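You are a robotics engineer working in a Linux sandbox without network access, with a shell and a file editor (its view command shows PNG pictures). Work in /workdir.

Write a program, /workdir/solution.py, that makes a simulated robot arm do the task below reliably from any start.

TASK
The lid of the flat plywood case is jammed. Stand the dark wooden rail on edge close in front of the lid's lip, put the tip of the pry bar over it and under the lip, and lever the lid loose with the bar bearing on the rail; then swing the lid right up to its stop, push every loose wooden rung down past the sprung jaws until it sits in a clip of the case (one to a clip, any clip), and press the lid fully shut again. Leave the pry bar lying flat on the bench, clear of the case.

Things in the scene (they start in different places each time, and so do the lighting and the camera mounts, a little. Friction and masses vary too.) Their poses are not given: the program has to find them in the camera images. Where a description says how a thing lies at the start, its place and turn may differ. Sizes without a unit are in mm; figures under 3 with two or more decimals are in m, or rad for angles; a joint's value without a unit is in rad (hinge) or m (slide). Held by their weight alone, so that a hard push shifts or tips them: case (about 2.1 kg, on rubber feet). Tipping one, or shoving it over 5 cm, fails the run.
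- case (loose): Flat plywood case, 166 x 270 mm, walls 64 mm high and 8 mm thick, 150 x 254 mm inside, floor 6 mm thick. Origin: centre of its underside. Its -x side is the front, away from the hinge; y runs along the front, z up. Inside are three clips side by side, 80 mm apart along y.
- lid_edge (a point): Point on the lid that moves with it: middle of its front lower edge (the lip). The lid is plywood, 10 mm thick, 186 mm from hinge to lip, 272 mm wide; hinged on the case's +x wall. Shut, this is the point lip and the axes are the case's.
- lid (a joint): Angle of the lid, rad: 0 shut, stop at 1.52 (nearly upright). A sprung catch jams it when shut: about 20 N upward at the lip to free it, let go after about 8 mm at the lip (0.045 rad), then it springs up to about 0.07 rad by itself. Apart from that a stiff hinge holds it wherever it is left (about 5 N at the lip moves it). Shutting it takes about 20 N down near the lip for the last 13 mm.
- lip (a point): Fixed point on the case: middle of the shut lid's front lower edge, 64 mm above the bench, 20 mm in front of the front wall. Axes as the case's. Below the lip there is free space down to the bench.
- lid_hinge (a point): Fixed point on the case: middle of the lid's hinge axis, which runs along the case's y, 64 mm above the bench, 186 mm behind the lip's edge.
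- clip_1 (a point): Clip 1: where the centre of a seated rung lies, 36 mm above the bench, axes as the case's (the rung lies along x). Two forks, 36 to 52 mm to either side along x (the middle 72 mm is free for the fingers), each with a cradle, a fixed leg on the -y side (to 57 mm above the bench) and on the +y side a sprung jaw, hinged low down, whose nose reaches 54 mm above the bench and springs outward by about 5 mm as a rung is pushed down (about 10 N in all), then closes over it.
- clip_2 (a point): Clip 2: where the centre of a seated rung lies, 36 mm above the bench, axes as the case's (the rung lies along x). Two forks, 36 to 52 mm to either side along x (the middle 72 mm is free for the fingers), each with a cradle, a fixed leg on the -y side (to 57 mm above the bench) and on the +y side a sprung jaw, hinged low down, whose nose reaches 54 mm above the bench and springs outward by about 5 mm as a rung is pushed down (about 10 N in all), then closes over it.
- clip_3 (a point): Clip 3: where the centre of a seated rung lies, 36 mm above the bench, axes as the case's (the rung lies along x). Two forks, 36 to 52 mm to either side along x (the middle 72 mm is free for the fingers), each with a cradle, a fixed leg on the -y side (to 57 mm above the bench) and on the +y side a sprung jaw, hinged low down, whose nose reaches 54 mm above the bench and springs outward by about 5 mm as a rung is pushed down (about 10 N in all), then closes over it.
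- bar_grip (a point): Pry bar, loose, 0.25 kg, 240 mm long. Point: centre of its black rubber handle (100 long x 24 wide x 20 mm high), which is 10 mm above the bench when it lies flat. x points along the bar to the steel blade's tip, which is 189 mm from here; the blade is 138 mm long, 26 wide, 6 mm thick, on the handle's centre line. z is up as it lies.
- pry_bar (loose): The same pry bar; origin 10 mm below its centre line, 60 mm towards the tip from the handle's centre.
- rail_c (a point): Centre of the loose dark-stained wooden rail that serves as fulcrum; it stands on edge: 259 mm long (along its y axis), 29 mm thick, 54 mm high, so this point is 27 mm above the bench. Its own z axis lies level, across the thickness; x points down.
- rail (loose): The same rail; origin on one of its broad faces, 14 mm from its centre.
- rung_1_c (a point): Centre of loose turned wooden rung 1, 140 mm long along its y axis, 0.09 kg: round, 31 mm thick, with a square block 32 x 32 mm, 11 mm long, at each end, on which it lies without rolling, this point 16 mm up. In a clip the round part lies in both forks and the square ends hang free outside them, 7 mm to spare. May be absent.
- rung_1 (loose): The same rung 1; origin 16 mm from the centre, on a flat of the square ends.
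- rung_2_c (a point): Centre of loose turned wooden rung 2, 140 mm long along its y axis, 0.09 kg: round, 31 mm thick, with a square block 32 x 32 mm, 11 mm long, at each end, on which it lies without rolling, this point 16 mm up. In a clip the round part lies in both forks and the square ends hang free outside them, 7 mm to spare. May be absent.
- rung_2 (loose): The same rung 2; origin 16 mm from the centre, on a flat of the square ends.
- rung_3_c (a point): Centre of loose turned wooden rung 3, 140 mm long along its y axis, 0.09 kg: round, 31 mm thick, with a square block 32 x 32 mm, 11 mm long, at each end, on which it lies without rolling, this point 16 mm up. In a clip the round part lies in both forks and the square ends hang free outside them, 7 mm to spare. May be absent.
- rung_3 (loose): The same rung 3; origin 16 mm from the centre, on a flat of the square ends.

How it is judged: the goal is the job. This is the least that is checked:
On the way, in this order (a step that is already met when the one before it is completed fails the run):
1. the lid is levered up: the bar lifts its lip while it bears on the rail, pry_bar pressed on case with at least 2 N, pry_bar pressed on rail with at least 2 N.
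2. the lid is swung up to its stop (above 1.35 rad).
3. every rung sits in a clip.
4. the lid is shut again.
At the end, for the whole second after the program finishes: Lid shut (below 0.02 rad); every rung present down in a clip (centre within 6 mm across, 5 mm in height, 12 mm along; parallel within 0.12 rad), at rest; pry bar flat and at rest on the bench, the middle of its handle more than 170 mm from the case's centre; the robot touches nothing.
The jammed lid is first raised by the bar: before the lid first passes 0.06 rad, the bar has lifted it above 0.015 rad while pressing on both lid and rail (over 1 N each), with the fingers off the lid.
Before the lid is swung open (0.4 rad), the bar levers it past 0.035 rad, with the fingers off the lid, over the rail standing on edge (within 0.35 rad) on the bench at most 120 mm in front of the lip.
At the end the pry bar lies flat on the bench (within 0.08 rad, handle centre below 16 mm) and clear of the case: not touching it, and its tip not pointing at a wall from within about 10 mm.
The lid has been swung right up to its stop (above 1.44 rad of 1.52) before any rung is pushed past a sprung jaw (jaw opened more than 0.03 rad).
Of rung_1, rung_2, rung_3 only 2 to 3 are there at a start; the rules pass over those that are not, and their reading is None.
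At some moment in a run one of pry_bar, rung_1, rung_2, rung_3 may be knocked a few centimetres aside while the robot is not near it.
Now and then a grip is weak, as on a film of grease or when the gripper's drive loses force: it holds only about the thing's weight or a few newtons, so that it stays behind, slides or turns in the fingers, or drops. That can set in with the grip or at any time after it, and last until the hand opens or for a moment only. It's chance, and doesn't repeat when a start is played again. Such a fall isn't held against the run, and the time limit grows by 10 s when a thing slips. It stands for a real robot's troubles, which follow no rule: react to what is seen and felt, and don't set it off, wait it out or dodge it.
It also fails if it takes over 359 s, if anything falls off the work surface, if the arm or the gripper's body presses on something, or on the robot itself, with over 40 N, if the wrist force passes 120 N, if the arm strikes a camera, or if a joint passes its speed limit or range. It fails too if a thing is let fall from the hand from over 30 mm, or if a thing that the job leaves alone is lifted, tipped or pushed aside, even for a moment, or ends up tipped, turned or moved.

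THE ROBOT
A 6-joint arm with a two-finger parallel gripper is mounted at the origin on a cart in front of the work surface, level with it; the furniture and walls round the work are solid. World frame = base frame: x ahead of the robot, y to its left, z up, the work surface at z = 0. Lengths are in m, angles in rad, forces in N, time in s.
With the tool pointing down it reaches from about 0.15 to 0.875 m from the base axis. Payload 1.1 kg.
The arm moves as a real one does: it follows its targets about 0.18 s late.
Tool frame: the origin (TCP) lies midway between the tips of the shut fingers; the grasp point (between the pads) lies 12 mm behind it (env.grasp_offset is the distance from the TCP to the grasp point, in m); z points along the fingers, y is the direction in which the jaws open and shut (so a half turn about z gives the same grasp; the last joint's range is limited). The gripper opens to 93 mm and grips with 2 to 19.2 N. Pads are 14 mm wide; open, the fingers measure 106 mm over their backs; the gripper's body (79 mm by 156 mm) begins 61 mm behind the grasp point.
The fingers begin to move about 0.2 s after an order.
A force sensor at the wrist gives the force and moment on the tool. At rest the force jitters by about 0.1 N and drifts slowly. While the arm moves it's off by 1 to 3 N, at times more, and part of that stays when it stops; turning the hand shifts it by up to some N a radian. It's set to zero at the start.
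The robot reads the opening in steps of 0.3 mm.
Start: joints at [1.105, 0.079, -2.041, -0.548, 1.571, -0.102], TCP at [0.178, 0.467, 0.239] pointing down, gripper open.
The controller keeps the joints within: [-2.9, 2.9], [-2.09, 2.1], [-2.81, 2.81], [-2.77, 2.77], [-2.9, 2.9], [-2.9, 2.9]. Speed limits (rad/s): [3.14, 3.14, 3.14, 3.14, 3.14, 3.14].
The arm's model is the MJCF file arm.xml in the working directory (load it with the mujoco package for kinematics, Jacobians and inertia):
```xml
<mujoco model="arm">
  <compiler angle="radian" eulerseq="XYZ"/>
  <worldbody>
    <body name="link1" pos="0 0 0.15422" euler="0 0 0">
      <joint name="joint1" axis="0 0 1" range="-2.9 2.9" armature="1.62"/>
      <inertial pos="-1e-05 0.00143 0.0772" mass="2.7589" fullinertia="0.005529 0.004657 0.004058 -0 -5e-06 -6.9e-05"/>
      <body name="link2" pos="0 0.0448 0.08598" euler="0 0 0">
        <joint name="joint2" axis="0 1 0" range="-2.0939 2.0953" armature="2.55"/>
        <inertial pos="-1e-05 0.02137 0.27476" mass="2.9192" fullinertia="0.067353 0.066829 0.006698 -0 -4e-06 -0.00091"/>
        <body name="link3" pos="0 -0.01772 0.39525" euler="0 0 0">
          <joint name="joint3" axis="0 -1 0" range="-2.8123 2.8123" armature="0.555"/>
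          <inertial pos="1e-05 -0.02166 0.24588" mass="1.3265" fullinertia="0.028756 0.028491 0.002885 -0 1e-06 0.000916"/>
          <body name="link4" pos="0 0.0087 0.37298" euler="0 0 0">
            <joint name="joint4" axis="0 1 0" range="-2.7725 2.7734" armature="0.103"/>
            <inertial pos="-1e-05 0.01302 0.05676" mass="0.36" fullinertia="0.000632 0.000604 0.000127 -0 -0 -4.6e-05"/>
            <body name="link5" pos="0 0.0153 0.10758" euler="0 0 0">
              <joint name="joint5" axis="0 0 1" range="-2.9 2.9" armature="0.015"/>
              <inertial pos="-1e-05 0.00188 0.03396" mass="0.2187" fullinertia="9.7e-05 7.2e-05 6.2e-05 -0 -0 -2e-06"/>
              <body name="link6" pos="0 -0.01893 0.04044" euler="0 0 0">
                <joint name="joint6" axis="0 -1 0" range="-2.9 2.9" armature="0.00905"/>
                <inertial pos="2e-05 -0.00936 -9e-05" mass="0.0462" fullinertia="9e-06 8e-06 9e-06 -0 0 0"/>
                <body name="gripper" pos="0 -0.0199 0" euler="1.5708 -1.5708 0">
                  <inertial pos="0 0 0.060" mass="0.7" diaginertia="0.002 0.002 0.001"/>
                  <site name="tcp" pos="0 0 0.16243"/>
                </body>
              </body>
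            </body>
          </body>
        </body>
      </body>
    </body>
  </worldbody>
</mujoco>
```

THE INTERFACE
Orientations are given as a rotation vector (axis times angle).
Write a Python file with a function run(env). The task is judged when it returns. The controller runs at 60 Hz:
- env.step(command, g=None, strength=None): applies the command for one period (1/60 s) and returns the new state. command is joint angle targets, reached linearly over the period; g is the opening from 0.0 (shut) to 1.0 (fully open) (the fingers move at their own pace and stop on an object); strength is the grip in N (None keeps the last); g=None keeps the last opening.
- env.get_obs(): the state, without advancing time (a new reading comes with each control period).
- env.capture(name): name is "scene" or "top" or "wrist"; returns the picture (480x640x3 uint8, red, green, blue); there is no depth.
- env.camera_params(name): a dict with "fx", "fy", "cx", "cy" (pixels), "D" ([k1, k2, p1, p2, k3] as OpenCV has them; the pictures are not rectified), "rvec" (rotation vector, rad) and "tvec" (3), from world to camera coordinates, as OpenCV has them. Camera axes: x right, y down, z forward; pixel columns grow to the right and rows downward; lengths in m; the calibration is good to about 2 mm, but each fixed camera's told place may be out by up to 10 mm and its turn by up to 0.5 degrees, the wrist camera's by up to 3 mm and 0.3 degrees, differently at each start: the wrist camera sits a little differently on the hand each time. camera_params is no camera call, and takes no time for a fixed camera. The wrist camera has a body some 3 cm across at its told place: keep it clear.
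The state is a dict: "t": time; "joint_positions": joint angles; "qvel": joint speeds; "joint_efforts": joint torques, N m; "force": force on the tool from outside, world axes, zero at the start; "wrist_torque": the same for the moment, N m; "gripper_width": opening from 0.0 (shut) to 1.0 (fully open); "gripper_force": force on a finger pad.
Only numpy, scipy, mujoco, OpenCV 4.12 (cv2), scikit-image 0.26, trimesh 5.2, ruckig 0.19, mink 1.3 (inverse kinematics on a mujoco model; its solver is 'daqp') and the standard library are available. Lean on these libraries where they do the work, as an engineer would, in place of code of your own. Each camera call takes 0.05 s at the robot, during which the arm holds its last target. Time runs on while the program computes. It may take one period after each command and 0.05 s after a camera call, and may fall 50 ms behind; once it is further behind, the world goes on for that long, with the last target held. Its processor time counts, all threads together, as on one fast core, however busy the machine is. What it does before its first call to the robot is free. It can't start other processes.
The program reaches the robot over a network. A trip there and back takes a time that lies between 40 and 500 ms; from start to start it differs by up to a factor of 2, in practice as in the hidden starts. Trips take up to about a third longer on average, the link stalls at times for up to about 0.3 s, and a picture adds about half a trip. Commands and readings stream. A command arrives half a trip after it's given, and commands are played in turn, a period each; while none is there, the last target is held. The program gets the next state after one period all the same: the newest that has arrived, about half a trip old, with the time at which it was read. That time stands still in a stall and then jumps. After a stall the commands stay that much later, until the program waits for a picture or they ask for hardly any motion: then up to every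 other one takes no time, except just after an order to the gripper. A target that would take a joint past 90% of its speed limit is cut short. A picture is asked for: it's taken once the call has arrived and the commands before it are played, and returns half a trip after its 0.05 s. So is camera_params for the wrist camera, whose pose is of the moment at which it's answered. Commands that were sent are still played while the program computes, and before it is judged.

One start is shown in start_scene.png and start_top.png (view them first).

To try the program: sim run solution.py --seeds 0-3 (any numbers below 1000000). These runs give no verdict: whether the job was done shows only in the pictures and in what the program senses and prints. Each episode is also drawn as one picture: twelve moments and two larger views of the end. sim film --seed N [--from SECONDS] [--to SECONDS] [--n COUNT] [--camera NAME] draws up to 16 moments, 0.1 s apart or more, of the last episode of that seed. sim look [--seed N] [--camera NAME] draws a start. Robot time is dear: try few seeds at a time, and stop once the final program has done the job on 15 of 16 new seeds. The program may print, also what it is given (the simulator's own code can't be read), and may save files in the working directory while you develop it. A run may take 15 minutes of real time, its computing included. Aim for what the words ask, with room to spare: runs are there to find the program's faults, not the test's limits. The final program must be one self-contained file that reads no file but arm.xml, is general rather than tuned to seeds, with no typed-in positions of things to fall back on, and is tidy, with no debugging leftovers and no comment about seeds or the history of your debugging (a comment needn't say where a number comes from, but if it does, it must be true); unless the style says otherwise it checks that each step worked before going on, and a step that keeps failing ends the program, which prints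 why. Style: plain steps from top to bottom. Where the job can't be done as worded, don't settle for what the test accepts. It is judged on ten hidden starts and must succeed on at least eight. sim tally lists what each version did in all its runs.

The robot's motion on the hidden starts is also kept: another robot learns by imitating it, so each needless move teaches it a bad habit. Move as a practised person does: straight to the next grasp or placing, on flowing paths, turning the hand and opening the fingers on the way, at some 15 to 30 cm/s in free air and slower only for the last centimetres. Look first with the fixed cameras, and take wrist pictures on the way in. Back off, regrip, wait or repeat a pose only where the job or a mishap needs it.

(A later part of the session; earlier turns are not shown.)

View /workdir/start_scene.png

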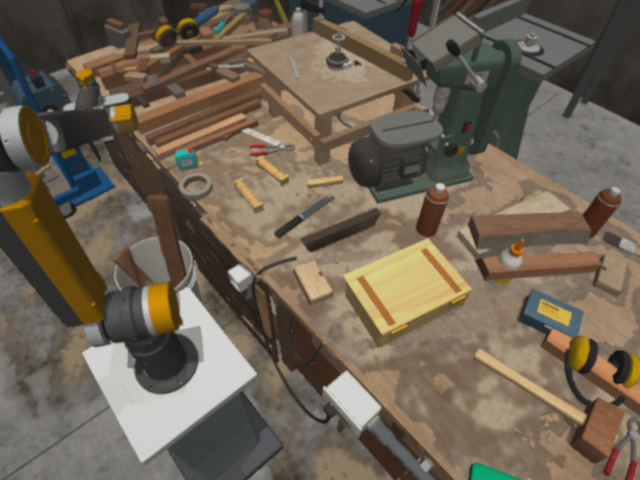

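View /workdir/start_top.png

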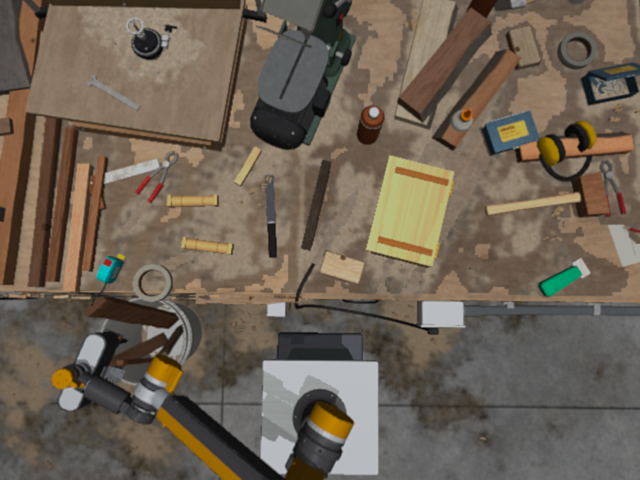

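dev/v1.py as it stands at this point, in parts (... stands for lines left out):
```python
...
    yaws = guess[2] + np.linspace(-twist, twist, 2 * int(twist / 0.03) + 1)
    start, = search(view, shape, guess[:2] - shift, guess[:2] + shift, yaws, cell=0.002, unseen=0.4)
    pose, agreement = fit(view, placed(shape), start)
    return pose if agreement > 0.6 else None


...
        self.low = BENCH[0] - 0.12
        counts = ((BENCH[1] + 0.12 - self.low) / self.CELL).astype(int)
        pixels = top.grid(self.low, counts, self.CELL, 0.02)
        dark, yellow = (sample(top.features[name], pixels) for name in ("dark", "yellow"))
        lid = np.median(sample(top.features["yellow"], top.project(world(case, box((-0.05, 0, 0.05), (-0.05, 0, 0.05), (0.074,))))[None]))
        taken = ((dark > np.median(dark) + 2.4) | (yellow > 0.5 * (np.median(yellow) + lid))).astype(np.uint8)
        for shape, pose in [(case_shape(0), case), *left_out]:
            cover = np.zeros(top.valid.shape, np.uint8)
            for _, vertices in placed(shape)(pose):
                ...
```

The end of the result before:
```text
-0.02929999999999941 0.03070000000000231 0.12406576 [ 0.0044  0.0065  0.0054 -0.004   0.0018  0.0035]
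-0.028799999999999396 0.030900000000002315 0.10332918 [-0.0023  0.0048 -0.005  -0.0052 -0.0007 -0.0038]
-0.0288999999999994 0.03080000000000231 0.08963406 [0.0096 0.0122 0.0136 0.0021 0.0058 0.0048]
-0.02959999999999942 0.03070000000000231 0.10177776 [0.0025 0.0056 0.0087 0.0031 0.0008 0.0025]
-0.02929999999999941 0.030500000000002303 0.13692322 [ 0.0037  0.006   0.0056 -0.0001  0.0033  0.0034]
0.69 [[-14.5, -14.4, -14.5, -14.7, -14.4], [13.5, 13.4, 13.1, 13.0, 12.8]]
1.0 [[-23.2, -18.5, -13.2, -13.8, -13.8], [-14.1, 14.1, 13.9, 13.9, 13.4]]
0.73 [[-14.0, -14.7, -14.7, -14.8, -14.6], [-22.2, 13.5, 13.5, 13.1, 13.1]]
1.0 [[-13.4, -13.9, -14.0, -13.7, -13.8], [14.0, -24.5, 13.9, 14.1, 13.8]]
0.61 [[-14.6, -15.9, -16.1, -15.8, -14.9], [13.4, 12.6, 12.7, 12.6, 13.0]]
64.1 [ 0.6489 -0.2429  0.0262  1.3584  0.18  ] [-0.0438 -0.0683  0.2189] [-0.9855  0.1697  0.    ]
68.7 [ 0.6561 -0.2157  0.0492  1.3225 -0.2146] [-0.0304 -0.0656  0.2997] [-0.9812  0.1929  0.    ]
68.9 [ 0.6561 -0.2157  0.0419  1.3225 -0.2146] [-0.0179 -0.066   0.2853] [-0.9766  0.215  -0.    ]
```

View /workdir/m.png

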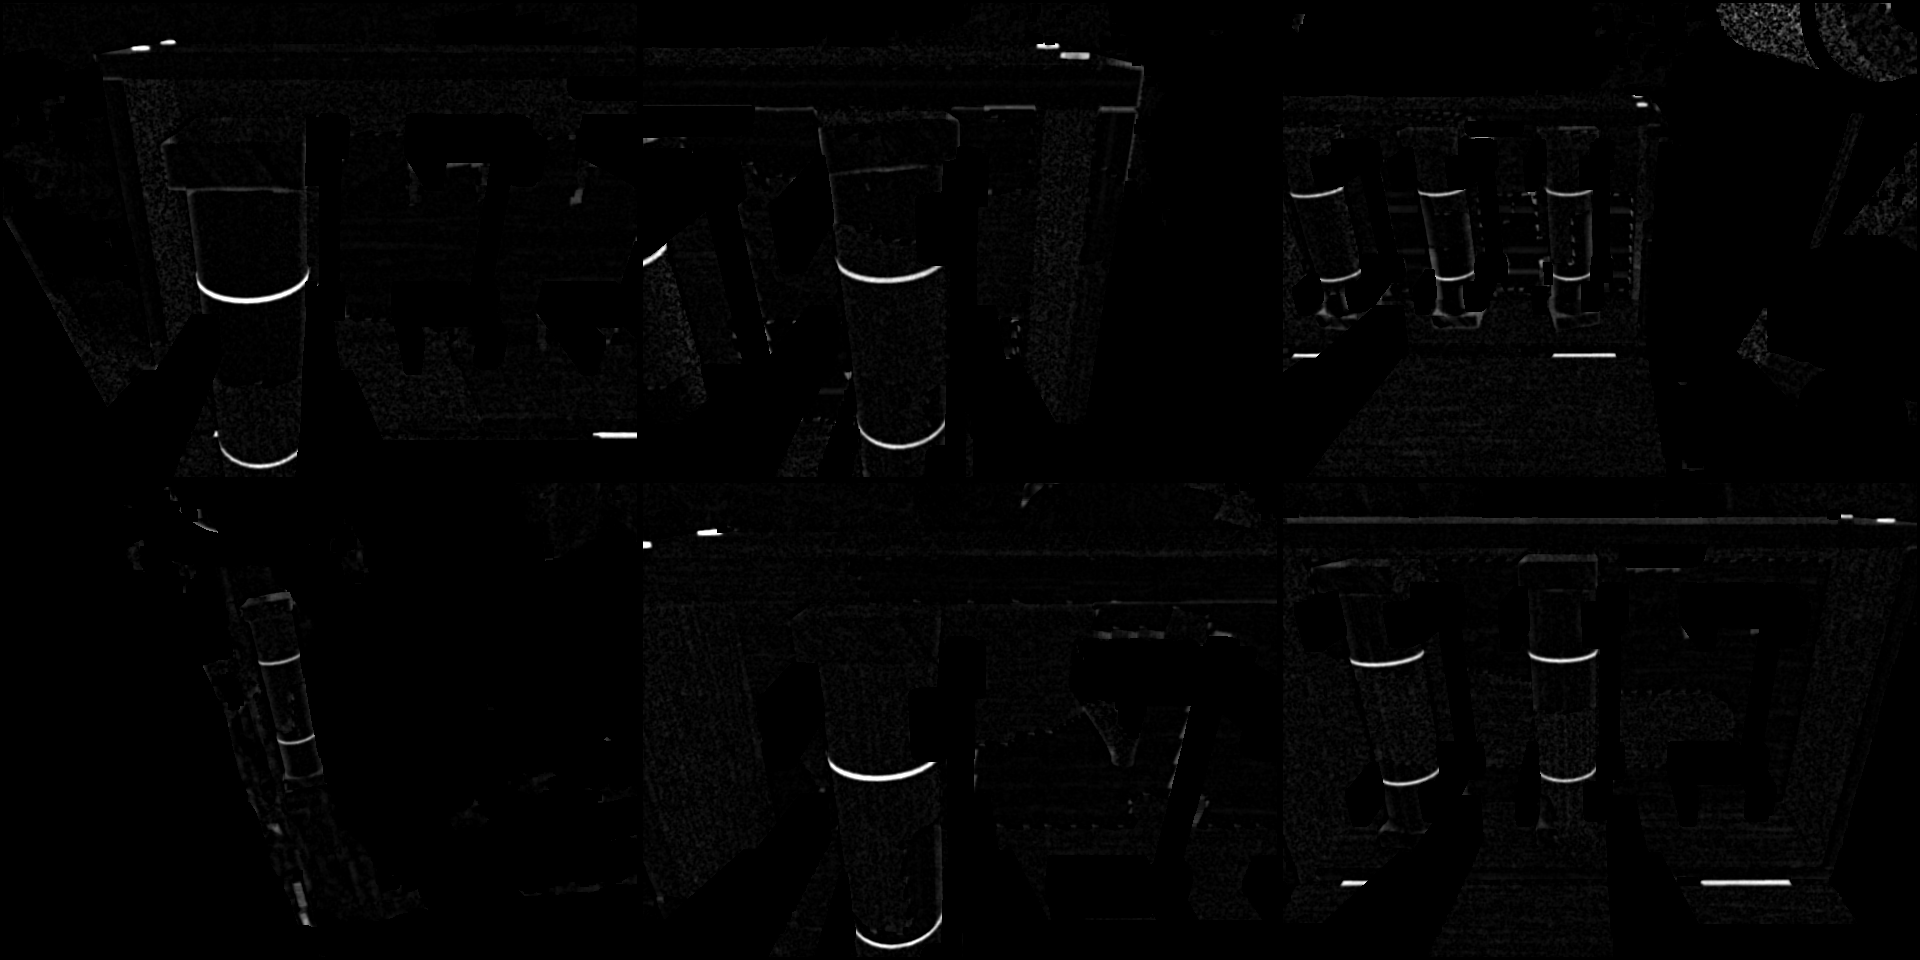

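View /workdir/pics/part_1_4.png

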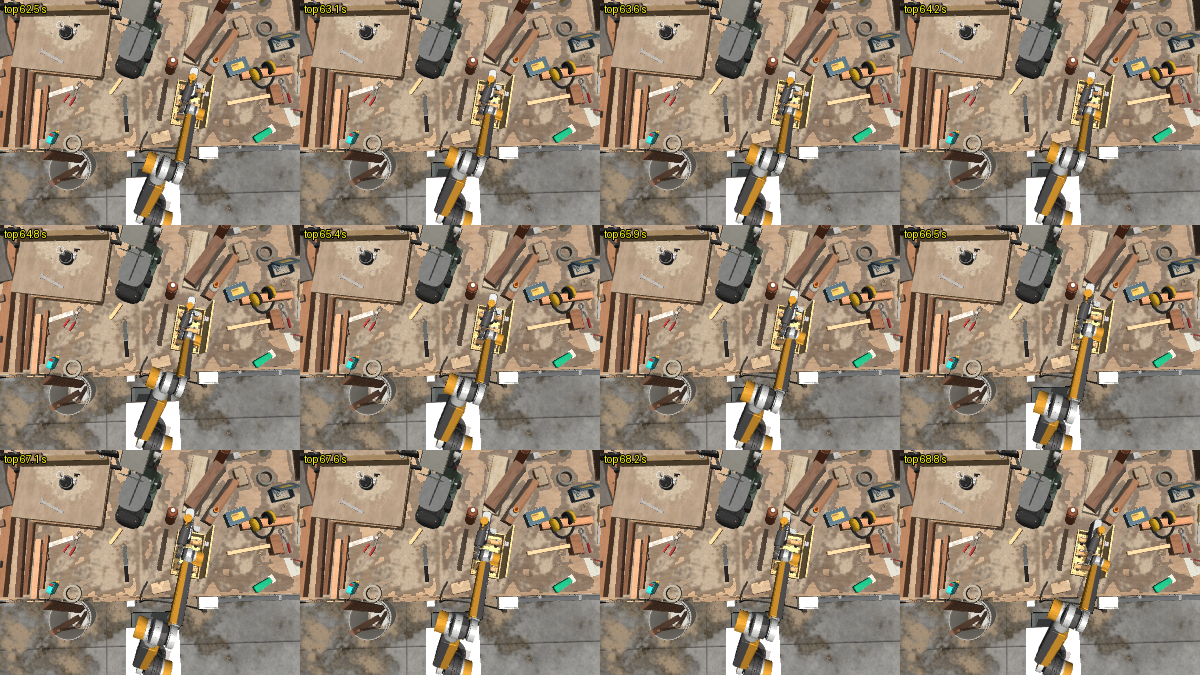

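```bash
cd /workdir; python - <<'E'
s=open('/workdir/solution.py').read()
def rep(a,b,n=1):
    global s
    assert s.count(a)>=1,a
    s=s.replace(a,b)
def between(a,b,new):
    global s
    i=s.index(a); j=s.index(b,i); s=s[:i]+new+s[j:]
rep('''RAIL = Shape([("dark", box((-0.1295, 0.1295), (-RAIL_HALF, RAIL_HALF), (0, RAIL_TOP)))],''','''RAIL = Shape([("dark", box((-0.1295, 0.1295), (-0.0138, 0.0138), (0.002, 0.053)))],  # its edges are rounded''')
between('def rung_shape','def case_shape','''RUNG_SOLIDS = [rod((-0.059, 0.059), 0.0155, np.arange(16) * np.pi / 8),
               *(box(xs, (-0.016, 0.016), (0, 0.032)) for xs in ((-0.070, -0.059), (0.059, 0.070)))]
RUNG = Shape([("yellow", solid) for solid in RUNG_SOLIDS], [("yellow", (-0.070, 0.070), (-0.0155, 0.0155))], 0.022,
             grip=(-0.002, 0, 0.005), lean=0.22, width=0.031, view=(0.015, 0.12))  # the wrist leans clear of the lid
# Against the plywood a rung's colour tells little, but the two dark rings round it stand out.
RINGS = RUNG._replace(parts=[("ring", rod((x,), 0.0155, np.linspace(0.7, np.pi - 0.7, 13))) for x in (-RING_X, RING_X)])
FALLEN_RUNG = RUNG._replace(parts=[("any", solid) for solid in RUNG_SOLIDS] + RINGS.parts)


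''')
rep('''(-0.032, 0.032))], 0.032)


RUNG_SOLIDS''','''(-0.032, 0.032))], 0.032)
RUNG_SOLIDS''')
rep('''def rod(xs, radius, z):
    return np.array([(x, radius * np.cos(a), z + radius * np.sin(a)) for x in xs for a in np.arange(16) * np.pi / 8])''','''def rod(xs, radius, angles):
    return np.array([(x, radius * np.cos(a), RUNG_Z + radius * np.sin(a)) for x in xs for a in angles])''')
rep('RAIL_HALF, RAIL_TOP, RUNG_Z, BAR_TIP, BLADE_UNDERSIDE = 0.0145, 0.054, 0.016, 0.189, 0.007','RAIL_HALF, RAIL_TOP, BAR_TIP, BLADE_UNDERSIDE = 0.0145, 0.054, 0.189, 0.007\nRUNG_Z, RING_X = 0.016, 0.030')
between('        self.tints = ','        self.valid = ','''        yellow, orange = cv2.log(g / b), cv2.GaussianBlur(cv2.log(r / cv2.sqrt(g * b)), (0, 0), 0.6)
        ring = cv2.morphologyEx(orange, cv2.MORPH_TOPHAT, np.ones((9, 9))) * (cv2.erode(yellow, np.ones((7, 7))) > 0.1)
        self.features = {"yellow": yellow / 0.07, "steel": cv2.log(b / r) / 0.15, "ring": ring / 0.06,
                         "dark": cv2.log(r + g + b + 45) / -0.24}
''')
between('    def tint(self','def search(','''
def contrast(feature, inside, outside):
    """The strength of an outline, given functions that sample a named feature just inside and outside it."""
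    if feature == "ring":
        return (inside("ring") + outside("ring")) / 2
    if feature == "any":
        return np.maximum(2 * np.abs(inside("dark") - outside("dark")), np.abs(inside("yellow") - outside("yellow")))
    return inside(feature) - outside(feature)


''')
rep('contrast(feature, lambda name: flat[name] - np.roll(flat[name], key[1:], (0, 1)))','contrast(feature, flat.get, lambda name: np.roll(flat[name], key[1:], (0, 1)))')
rep('contrast(feature, lambda name: sample(view.features[name], inner) - sample(view.features[name], outer))','contrast(feature, lambda name: sample(view.features[name], inner), lambda name: sample(view.features[name], outer))')
between('def silhouette','def edge_offsets','''def silhouette(view, parts, spacing):
    """Points on the rings and on the outline of the solids: feature, two vertices, the share between them, the normal."""
    pixels = [view.project(vertices).astype(np.float32) for _, vertices in parts]
    hulls = {i: cv2.convexHull(pixels[i], returnPoints=False).ravel() for i, part in enumerate(parts) if part[0] != "ring"}
    rows, first = [], 0
    for i, (feature, vertices) in enumerate(parts):
        solid = i in hulls
        others = [pixels[j][hull] for j, hull in hulls.items() if solid and j != i]
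        for a, b in itertools.pairwise([*hulls[i], hulls[i][0]] if solid else range(len(vertices))):
            edge, length = pixels[i][b] - pixels[i][a], np.linalg.norm(vertices[b] - vertices[a])
            if solid and (np.hypot(*edge) < 4 or length < 0.008):
                continue
            normal = np.array([edge[1], -edge[0]]) / np.hypot(*edge)
            for share in np.linspace(0, 1, max(int(length / spacing), 5 if length > 0.02 else 1) + 2)[1:-1]:
                outside = (pixels[i][a] + share * edge + 1.5 * normal).tolist()
                if all(cv2.pointPolygonTest(other, outside, False) < 0 for other in others):
                    rows.append((feature, first + a, first + b, share, normal))
        first += len(vertices)
    return [np.array(column) for column in zip(*rows)]


''')
rep('if seen.sum() < 12:','if seen.sum() < 8:')
rep("return pose if agreement > 0.62 else None","return pose if agreement > 0.6 else None")
between('def fit_grasp','def fit_case','''def fit_grasp(view, shape, guesses, reach=0.01):
    """The grasp of a thing that may lie raised or tilted, or None."""
    grasp, _ = clearest([fit(view, held(shape), guess, reach, angles=(3, 4)) for guess in guesses])
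    grasp, agreement = fit(view, held(shape), grasp, 0.003, angles=(3, 4))
    return grasp if agreement > 0.6 and grasp[2] > shape.grip[2] - 0.012 else None


def slid(grasp, forward, up):
    return grasp + np.r_[turn(grasp[3]) @ [forward, 0, up], 0, 0]


def rings_seen(view, grasp):
    """For each ring of a rung with this grasp, whether the picture shows it there."""
    strength = cv2.dilate(view.features["ring"], np.ones((3, 3)))
    return [np.mean(sample(strength, view.project(ring)[None]) > 1) > 0.6 for _, ring in held(RINGS)(grasp)]


def rung_shift(view, grasp):
    """How far forward of a grasp and above it a rung is, by its rings, or None."""
    shift, _ = fit(view, lambda x: held(RINGS)(slid(grasp, *x)), (0, 0), 0.012, angles=())
    return shift if all(rings_seen(view, slid(grasp, *shift))) else None


def find_fallen_bar(view, place):
    """The grasp of the bar, which lies flat or leans somewhere round a place, or None."""
    guesses = []
    for lift, pitches in ((0.0, [0]), (0.025, [-0.3, 0, 0.3])):
        for pose in search(view, BAR._replace(z=BAR.z + lift), place - 0.13, place + 0.13, FULL_TURN, 2, 0.003, 0.3):
            guesses += [grasp_of(BAR, pose, lift) + [0, 0, 0, 0, pitch] for pitch in pitches]
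    return fit_grasp(view, BAR, guesses)


def find_fallen_rung(view, place):
    """The grasp of the rung nearest to a place, wherever it lies, or None. Pairs of rings show where to look."""
    _, _, boxes, middles = cv2.connectedComponentsWithStats((view.features["ring"] * view.valid > 1.2).astype(np.uint8))
    arcs = [middle for middle, (_, _, w, h, area) in zip(middles, boxes) if 25 < np.hypot(w, h) < 150 and area > 40]
    rays = [view.axes @ np.linalg.solve(view.K, [*middle, 1]) for middle in arcs]
    grasps = []
    for a, b in itertools.combinations([ray / -ray[2] for ray in rays], 2):
        z = view.centre[2] - 2 * RING_X / np.linalg.norm(a - b)
        if -0.03 < z < 0.14:
            z = np.clip(z, 0.027, 0.1)
            middle = view.centre + (view.centre[2] - z) * (a + b) / 2
            guess = grasp_of(RUNG, [*middle[:2], np.arctan2(*(a - b)[1::-1])], z - 0.027)
            grasp = fit_grasp(view, FALLEN_RUNG, [guess + [0, 0, 0, 0, pitch] for pitch in (0, -0.2, 0.2)], 0.005)
            if grasp is not None and all(rings_seen(view, grasp)):
                grasps.append(grasp)
    return min(grasps, key=lambda grasp: np.linalg.norm(grasp[:2] - place), default=None)


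''')
between('''
    def slip(self''','''

# ---------------------------------------------------------------- the lie''','')
rep('''    @property
    def width(self):''','''    @property
    def hand(self):
        """The hand's pose at its measured place."""
        return np.r_[self.tool()[0], self.pose[3:]]

    @property
    def width(self):''')
rep('np.linspace(pose, np.r_[self.tool()[0], pose[3:]], 9)','np.linspace(pose, self.hand, 9)')
between('def lid_patch','class Room','')
rep('''        dark, yellow = sample(top.features["dark"], pixels), sample(top.tints, pixels)[..., 1]
        plywood = np.median(sample(top.tints, top.project(lid_patch(case))[None])[..., 1])
''','''        dark, yellow = (sample(top.features[name], pixels) for name in ("dark", "yellow"))
        lid = world(case, box((-0.05, 0, 0.05), (-0.05, 0, 0.05), (LID_TOP,)))
        plywood = np.median(sample(top.features["yellow"], top.project(lid)[None]))
''')
rep("        self.plywood_tint = self.rung_tint = None\n","")
between('    def see_lip','    def pry_frame','''    def see_case(self, view, angle):
        """Refine the case's pose from a wrist picture that shows a part of it."""
        case, agreement = fit(view, placed(case_shape(angle)), self.case, 0.012)
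        print('case', case - self.case, agreement)
        if agreement < 0.5:
            raise Failure("the case is not where it was")
        self.case = case

''')
rep('bench.see_lip(view)','bench.see_case(view, 0.0)')
between('''
    def for_rungs''','''

# ---------------------------------------------------------------- handling''','')
between('def hunt(','# ---------------------------------------------------------------- step 1','''def look_round(robot, bench, shape, place):
    """Look for the bar or a loose rung round a place, from high up and then from right over it. Returns its grasp or None."""
    heading = robot.pose[3] if shape is BAR else bench.case[2] + np.pi
    hand = hand_at([*place, heading], 0.04, 0, 0.2, 0, shape.lean)
    for _ in range(2):
        x, y, _ = local(bench.case, hand[:3])
        if x > -0.02 and abs(y) < 0.25:  # keep clear of the raised lid
            hand[:3] = world(bench.case, [-0.02, y, hand[2]])
        robot.move(rise(robot, 0.12), Leg(hand, opening=0.07))
        view = robot.look_close()
        view.hide([ring for y in bench.filled for _, ring in held(RUNG)(bench.clip_grasp(y))])
        grasp = find_fallen_bar(view, place) if shape is BAR else find_fallen_rung(view, place)
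        if grasp is None:
            return None
        yaw = nearest_turn(grasp[3], 0, 2 * np.pi) if shape is BAR else nearest_turn(grasp[3], heading)
        tilt, lift = (grasp[4] - shape.lean) * np.cos(yaw - grasp[3]), max(grasp[2] - shape.grip[2], 0)
        pose = np.r_[pose_of(shape, grasp)[:2], yaw]
        hand, place = viewpoint(shape, pose, lift), pose[:2]
    if lift < 0.006 and abs(tilt) < 0.06:
        return grasp_of(shape, pose)
    if shape is RUNG:
        tilt = np.clip(tilt, -0.3 if local(bench.case, grasp[:3])[0] < LIP_X else 0.0, 0.3)  # never lean into the lid
    return grasp_of(shape, pose, lift) + [0, 0, 0, 0, tilt]


def hunt(robot, bench, shape, place):
    """The grasp of the bar or of a loose rung after a mishap: round a place, else on the bench, else in the case."""
    def places():
        yield place[:2]
        robot.move(Leg(robot.start))
        yield from (pose[:2] for pose in find(robot.look("top"), shape, FULL_TURN, 4, 0.6))
        yield bench.case[:2]

    for spot in places():
        grasp = look_round(robot, bench, shape, spot)
        if grasp is not None:
            return grasp
    raise Failure("the pry bar is lost" if shape is BAR else "a rung is lost")


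def find_again(robot, bench, shape, lain):
    """The grasp of a thing that has left the fingers. If the hand is still where it lay, it is probably there."""
    place = robot.hand
    if lain[2] <= shape.grip[2] and np.linalg.norm(place[:2] - lain[:2]) < 0.05:
        pose, _ = come_over(robot, shape, pose_of(shape, lain), rise(robot, 0.05))
        if pose is not None:
            return grasp_of(shape, pose)
    return hunt(robot, bench, shape, place)


''')
rep("robot.tool()[0][2] > 0.03","robot.hand[2] > 0.03")
between('    slip = robot.slip(robot.look_close(), BAR)','    def at(*args)','''    seen = fit_grasp(robot.look_close(), BAR, [robot.pose])
    if seen is None:
        return [rise(robot, 0.11)]
    (forward, _, up), droop = (seen - robot.hand)[:3] @ turn(seen[3]), seen[4] - robot.pose[4]
    print('bar slip', np.array([forward, up, droop]))
    if abs(forward) > 0.012 or abs(up) > 0.007 or abs(up - droop * (BAR_TIP - BAR.grip[0])) > 0.007:
        return [rise(robot, 0.11)]

''')
rep("lever_pose(bench, slip[0], *args)","lever_pose(bench, forward, *args)")
rep("hunt(robot, bench, BAR, robot.tool()[0])","find_again(robot, bench, BAR, grasp_of(BAR, home))")
between('def approach_rung','# ---------------------------------------------------------------- step 5','''def approach_rung(robot, bench, *way):
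    """Move over the next rung. Returns its grasp, or None if it is not there."""
    guess = np.r_[bench.rungs[0][:2], nearest_turn(bench.rungs[0][2], bench.case[2] + np.pi)]
    pose, _ = come_over(robot, RUNG, guess, *way)
    if pose is None:
        return None
    bench.rungs.sort(key=lambda other: np.linalg.norm(other[:2] - pose[:2]))
    return grasp_of(RUNG, pose)


def over_clip(bench, y, grasp, height):
    """Whether a rung lies along a clip, at most this far above its seat."""
    seat = bench.clip_grasp(y)
    along, across, up = (grasp - seat)[:3] @ turn(seat[3])
    return abs(along) < 0.007 and abs(across) < 0.005 and up < height and np.abs(grasp - seat)[3:].max() < 0.09


def carry_rung(robot, bench, y, grasp, home):
    """Bring the rung over its clip. Returns how it has slid in the fingers, or None if it fell or was put back."""
    lifted = at_height(grasp, max(bench.clip_grasp(y, HOVER)[2], grasp[2] + 0.03))
    if robot.go(Leg(lifted, blend=0.05 if grasp[2] < 0.02 else 0.01), Leg(bench.clip_grasp(y, HOVER)), holding=RUNG, limit=20.0):
        view = robot.look_close()
        slip = rung_shift(view, robot.hand)
        print('rung slip', slip)
        if slip is not None and abs(slip[0]) < 0.012 and abs(slip[1]) < 0.007:
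            view.hide([solid for _, solid in held(RUNG)(robot.hand)])
            bench.see_case(view, LID_STOP)
            return slip
    if robot.holds(RUNG):
        lay_down(robot, RUNG, home, rise(robot, 0.14), Leg(at_height(home, 0.14), blend=0.05))
    return None


def push_rung(robot, bench, y, slip):
    """Push the rung past the jaw and let go. Returns its grasp as it then lies, or None if it is not at the clip."""
    above, seat = (slid(bench.clip_grasp(y, z), -slip[0], -slip[1]) for z in (CLIP_Z + 0.036, CLIP_Z - 0.001))
    legs = [Leg(above, blend=0.01)] if robot.pose[2] > above[2] else []
    robot.go(*legs, Leg(seat, 0.045), holding=RUNG, limit=28.0, settle=0.2)
    robot.release(RUNG)
    view, seat = robot.look_close(0.0), bench.clip_grasp(y)
    shift = rung_shift(view, seat)
    if shift is not None:
        return slid(seat, *shift)
    (up,), _ = fit(view, lambda x: held(RINGS)(slid(seat, 0, *x)), (0.026,), 0.008, angles=())  # left on top of the jaw?
    return slid(seat, 0, up) if up > 0.012 and any(rings_seen(view, slid(seat, 0, up))) else None


def clip_rung(robot, bench, y, grasp):
    if grasp is None:
        grasp = hunt(robot, bench, RUNG, bench.rungs[0])
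    home = grasp_of(RUNG, pose_of(RUNG, grasp))
    for _ in range(TRIES):
        slip = None
        if take(robot, RUNG, grasp):
            slip = (0, 0) if over_clip(bench, y, grasp, 0.036) else carry_rung(robot, bench, y, grasp, home)
        seen = None if slip is None else push_rung(robot, bench, y, slip)
        print('seat', None if seen is None else seen - bench.clip_grasp(y))
        if seen is None or not over_clip(bench, y, seen, 0.036):
            robot.release(RUNG)
            seen = find_again(robot, bench, RUNG, home)
            print('found', seen, seen - bench.clip_grasp(y))
        grasp = seen
        if over_clip(bench, y, grasp, 0.006):
            bench.filled.append(y)
            del bench.rungs[0]
            return
    raise Failure("a rung does not go into its clip")


''')
rep("robot.tool()[0][2] < LID_TOP","robot.hand[2] < LID_TOP")
open('/workdir/solution.py','w').write(s)
E
cat > dev/t13.py <<'E'
from lib import *
solution.RUNG=RUNG._replace(lean=.18); solution.RINGS=RINGS._replace(lean=.18); solution.FALLEN_RUNG=FALLEN_RUNG._replace(lean=.18)
def hand(d,i):
    t=d['pics'][i][3]['t']; return np.r_[fk(d['pics'][i][3]['joint_positions'])[0],[l for l in d['log'] if l[2]['t']<t][-1][0][3:]]
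ims=[]
for n in (0,2,3,4):
    d=load(n)
    for i,p in enumerate(d['pics']):
        if p[0]!='wrist' or i<9: continue
        h=hand(d,i); w=p[3]['gripper_width']*93
        if abs(h[4]-.18)>.01: continue
        v=view(d,i)
        if h[2]<.101: print(n,i,'z %.3f w %.0f'%(h[2],w),rung_shift(v,h))
        else:
            t=time.time(); g=find_fallen_rung(v,h[:2]); print(n,i,'z %.3f'%h[2],'fallen',g,'%.2f'%(time.time()-t))
            if g is not None and (h[2]>.13 or g[2]>.012): ims.append(draw(v,held(solution.RUNG)(g)))
for n in (0,1,2,3,4):
    d=load(n); v=view(d,3); b=Bench(view(d,1),view(d,2)); p=find_near(v,RAIL,b.rail); print(fit(v,placed(RAIL),p))
tile(ims[:12])
E
python dev/t13.py
```

View /workdir/m.png

```text
0 12 z 0.121 fallen [0.5023 0.3343 0.0026 1.7737 0.1753] 0.95
0 14 z 0.099 w 30 [-0.002  -0.0004]
0 15 z 0.024 w 43 [-0.0021  0.001 ]
0 16 z 0.120 fallen [0.5815 0.3584 0.0031 1.4453 0.1784] 0.13
0 18 z 0.099 w 30 [ 0.0002 -0.0005]
0 19 z 0.024 w 43 [-0.0006  0.0005]
0 20 z 0.119 fallen [ 0.552  -0.243   0.0301  1.3246  0.1362] 1.06
2 9 z 0.120 fallen [0.5123 0.3632 0.0039 1.617  0.1762] 0.89
2 11 z 0.099 w 30 [0.0002 0.0001]
2 12 z 0.025 w 45 [-0.      0.0006]
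2 13 z 0.120 fallen [0.5989 0.3091 0.0036 1.2389 0.1727] 0.16
2 14 z 0.099 w 30 [ 0.0001 -0.0002]
2 15 z 0.026 w 45 [ 0.0003 -0.0006]
3 9 z 0.121 fallen [0.5152 0.3758 0.0025 1.5461 0.1872] 0.84
3 11 z 0.099 w 30 [ 0.0004 -0.0003]
3 12 z 0.024 w 45 None
3 13 z 0.120 fallen [0.6147 0.3487 0.0032 1.6858 0.1783] 0.15
3 14 z 0.099 w 30 [-0.0004 -0.0001]
3 15 z 0.025 w 45 [-0.0005  0.    ]
3 16 z 0.120 fallen [0.3646 0.3197 0.003  1.5326 0.1796] 0.12
3 17 z 0.199 fallen [0.3621 0.3192 0.0045 1.5322 0.173 ] 0.17
3 18 z 0.126 fallen [0.3628 0.3181 0.0022 1.5361 0.1811] 0.18
3 19 z 0.099 w 30 [ 0.0006 -0.    ]
3 20 z 0.028 w 45 [ 0.0007 -0.0022]
3 21 z 0.199 fallen [ 0.6525 -0.2342  0.0384  1.3324  0.0644] 1.47
3 22 z 0.152 fallen [ 0.6505 -0.2401  0.0291  1.3575  0.1529] 1.51
4 9 z 0.120 fallen [0.3715 0.296  0.0031 1.6105 0.1741] 0.15
4 11 z 0.099 w 30 [-0.0007  0.0001]
4 12 z 0.199 fallen [0.3704 0.2945 0.0024 1.6115 0.1967] 0.28
4 13 z 0.123 fallen [0.3713 0.2941 0.0031 1.6119 0.1758] 0.15
4 14 z 0.099 w 30 [ 0.0006 -0.    ]
4 15 z 0.199 fallen [0.3417 0.3288 0.0048 1.605  0.1613] 0.33
4 16 z 0.123 fallen [0.3415 0.3275 0.0029 1.6126 0.1732] 0.32
4 17 z 0.099 w 30 [0.0001 0.0002]
4 18 z 0.199 fallen [0.3704 0.2964 0.0052 1.6075 0.1691] 0.31
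4 19 z 0.123 fallen [0.3712 0.2953 0.0036 1.6133 0.1766] 0.17
4 20 z 0.099 w 30 [0.0006 0.0001]
4 21 z 0.199 fallen [0.3708 0.2964 0.0051 1.6064 0.1692] 0.34
4 22 z 0.123 fallen [0.3712 0.2955 0.0029 1.6108 0.1733] 0.18
4 23 z 0.099 w 30 [0.0007 0.0003]
4 24 z 0.199 fallen [0.3707 0.2964 0.0051 1.6074 0.1714] 0.33
4 25 z 0.123 fallen [0.3711 0.2955 0.0028 1.612  0.1726] 0.15
(array([0.543 , 0.1007, 0.0137]), np.float64(1.0))
(array([ 0.573 ,  0.0964, -0.0129]), np.float64(0.9910714285714286))
(array([ 0.541 ,  0.077 , -0.0324]), np.float64(1.0))
(array([ 0.5311,  0.0478, -0.1157]), np.float64(1.0))
(array([ 0.5959,  0.0431, -0.1947]), np.float64(1.0))
```

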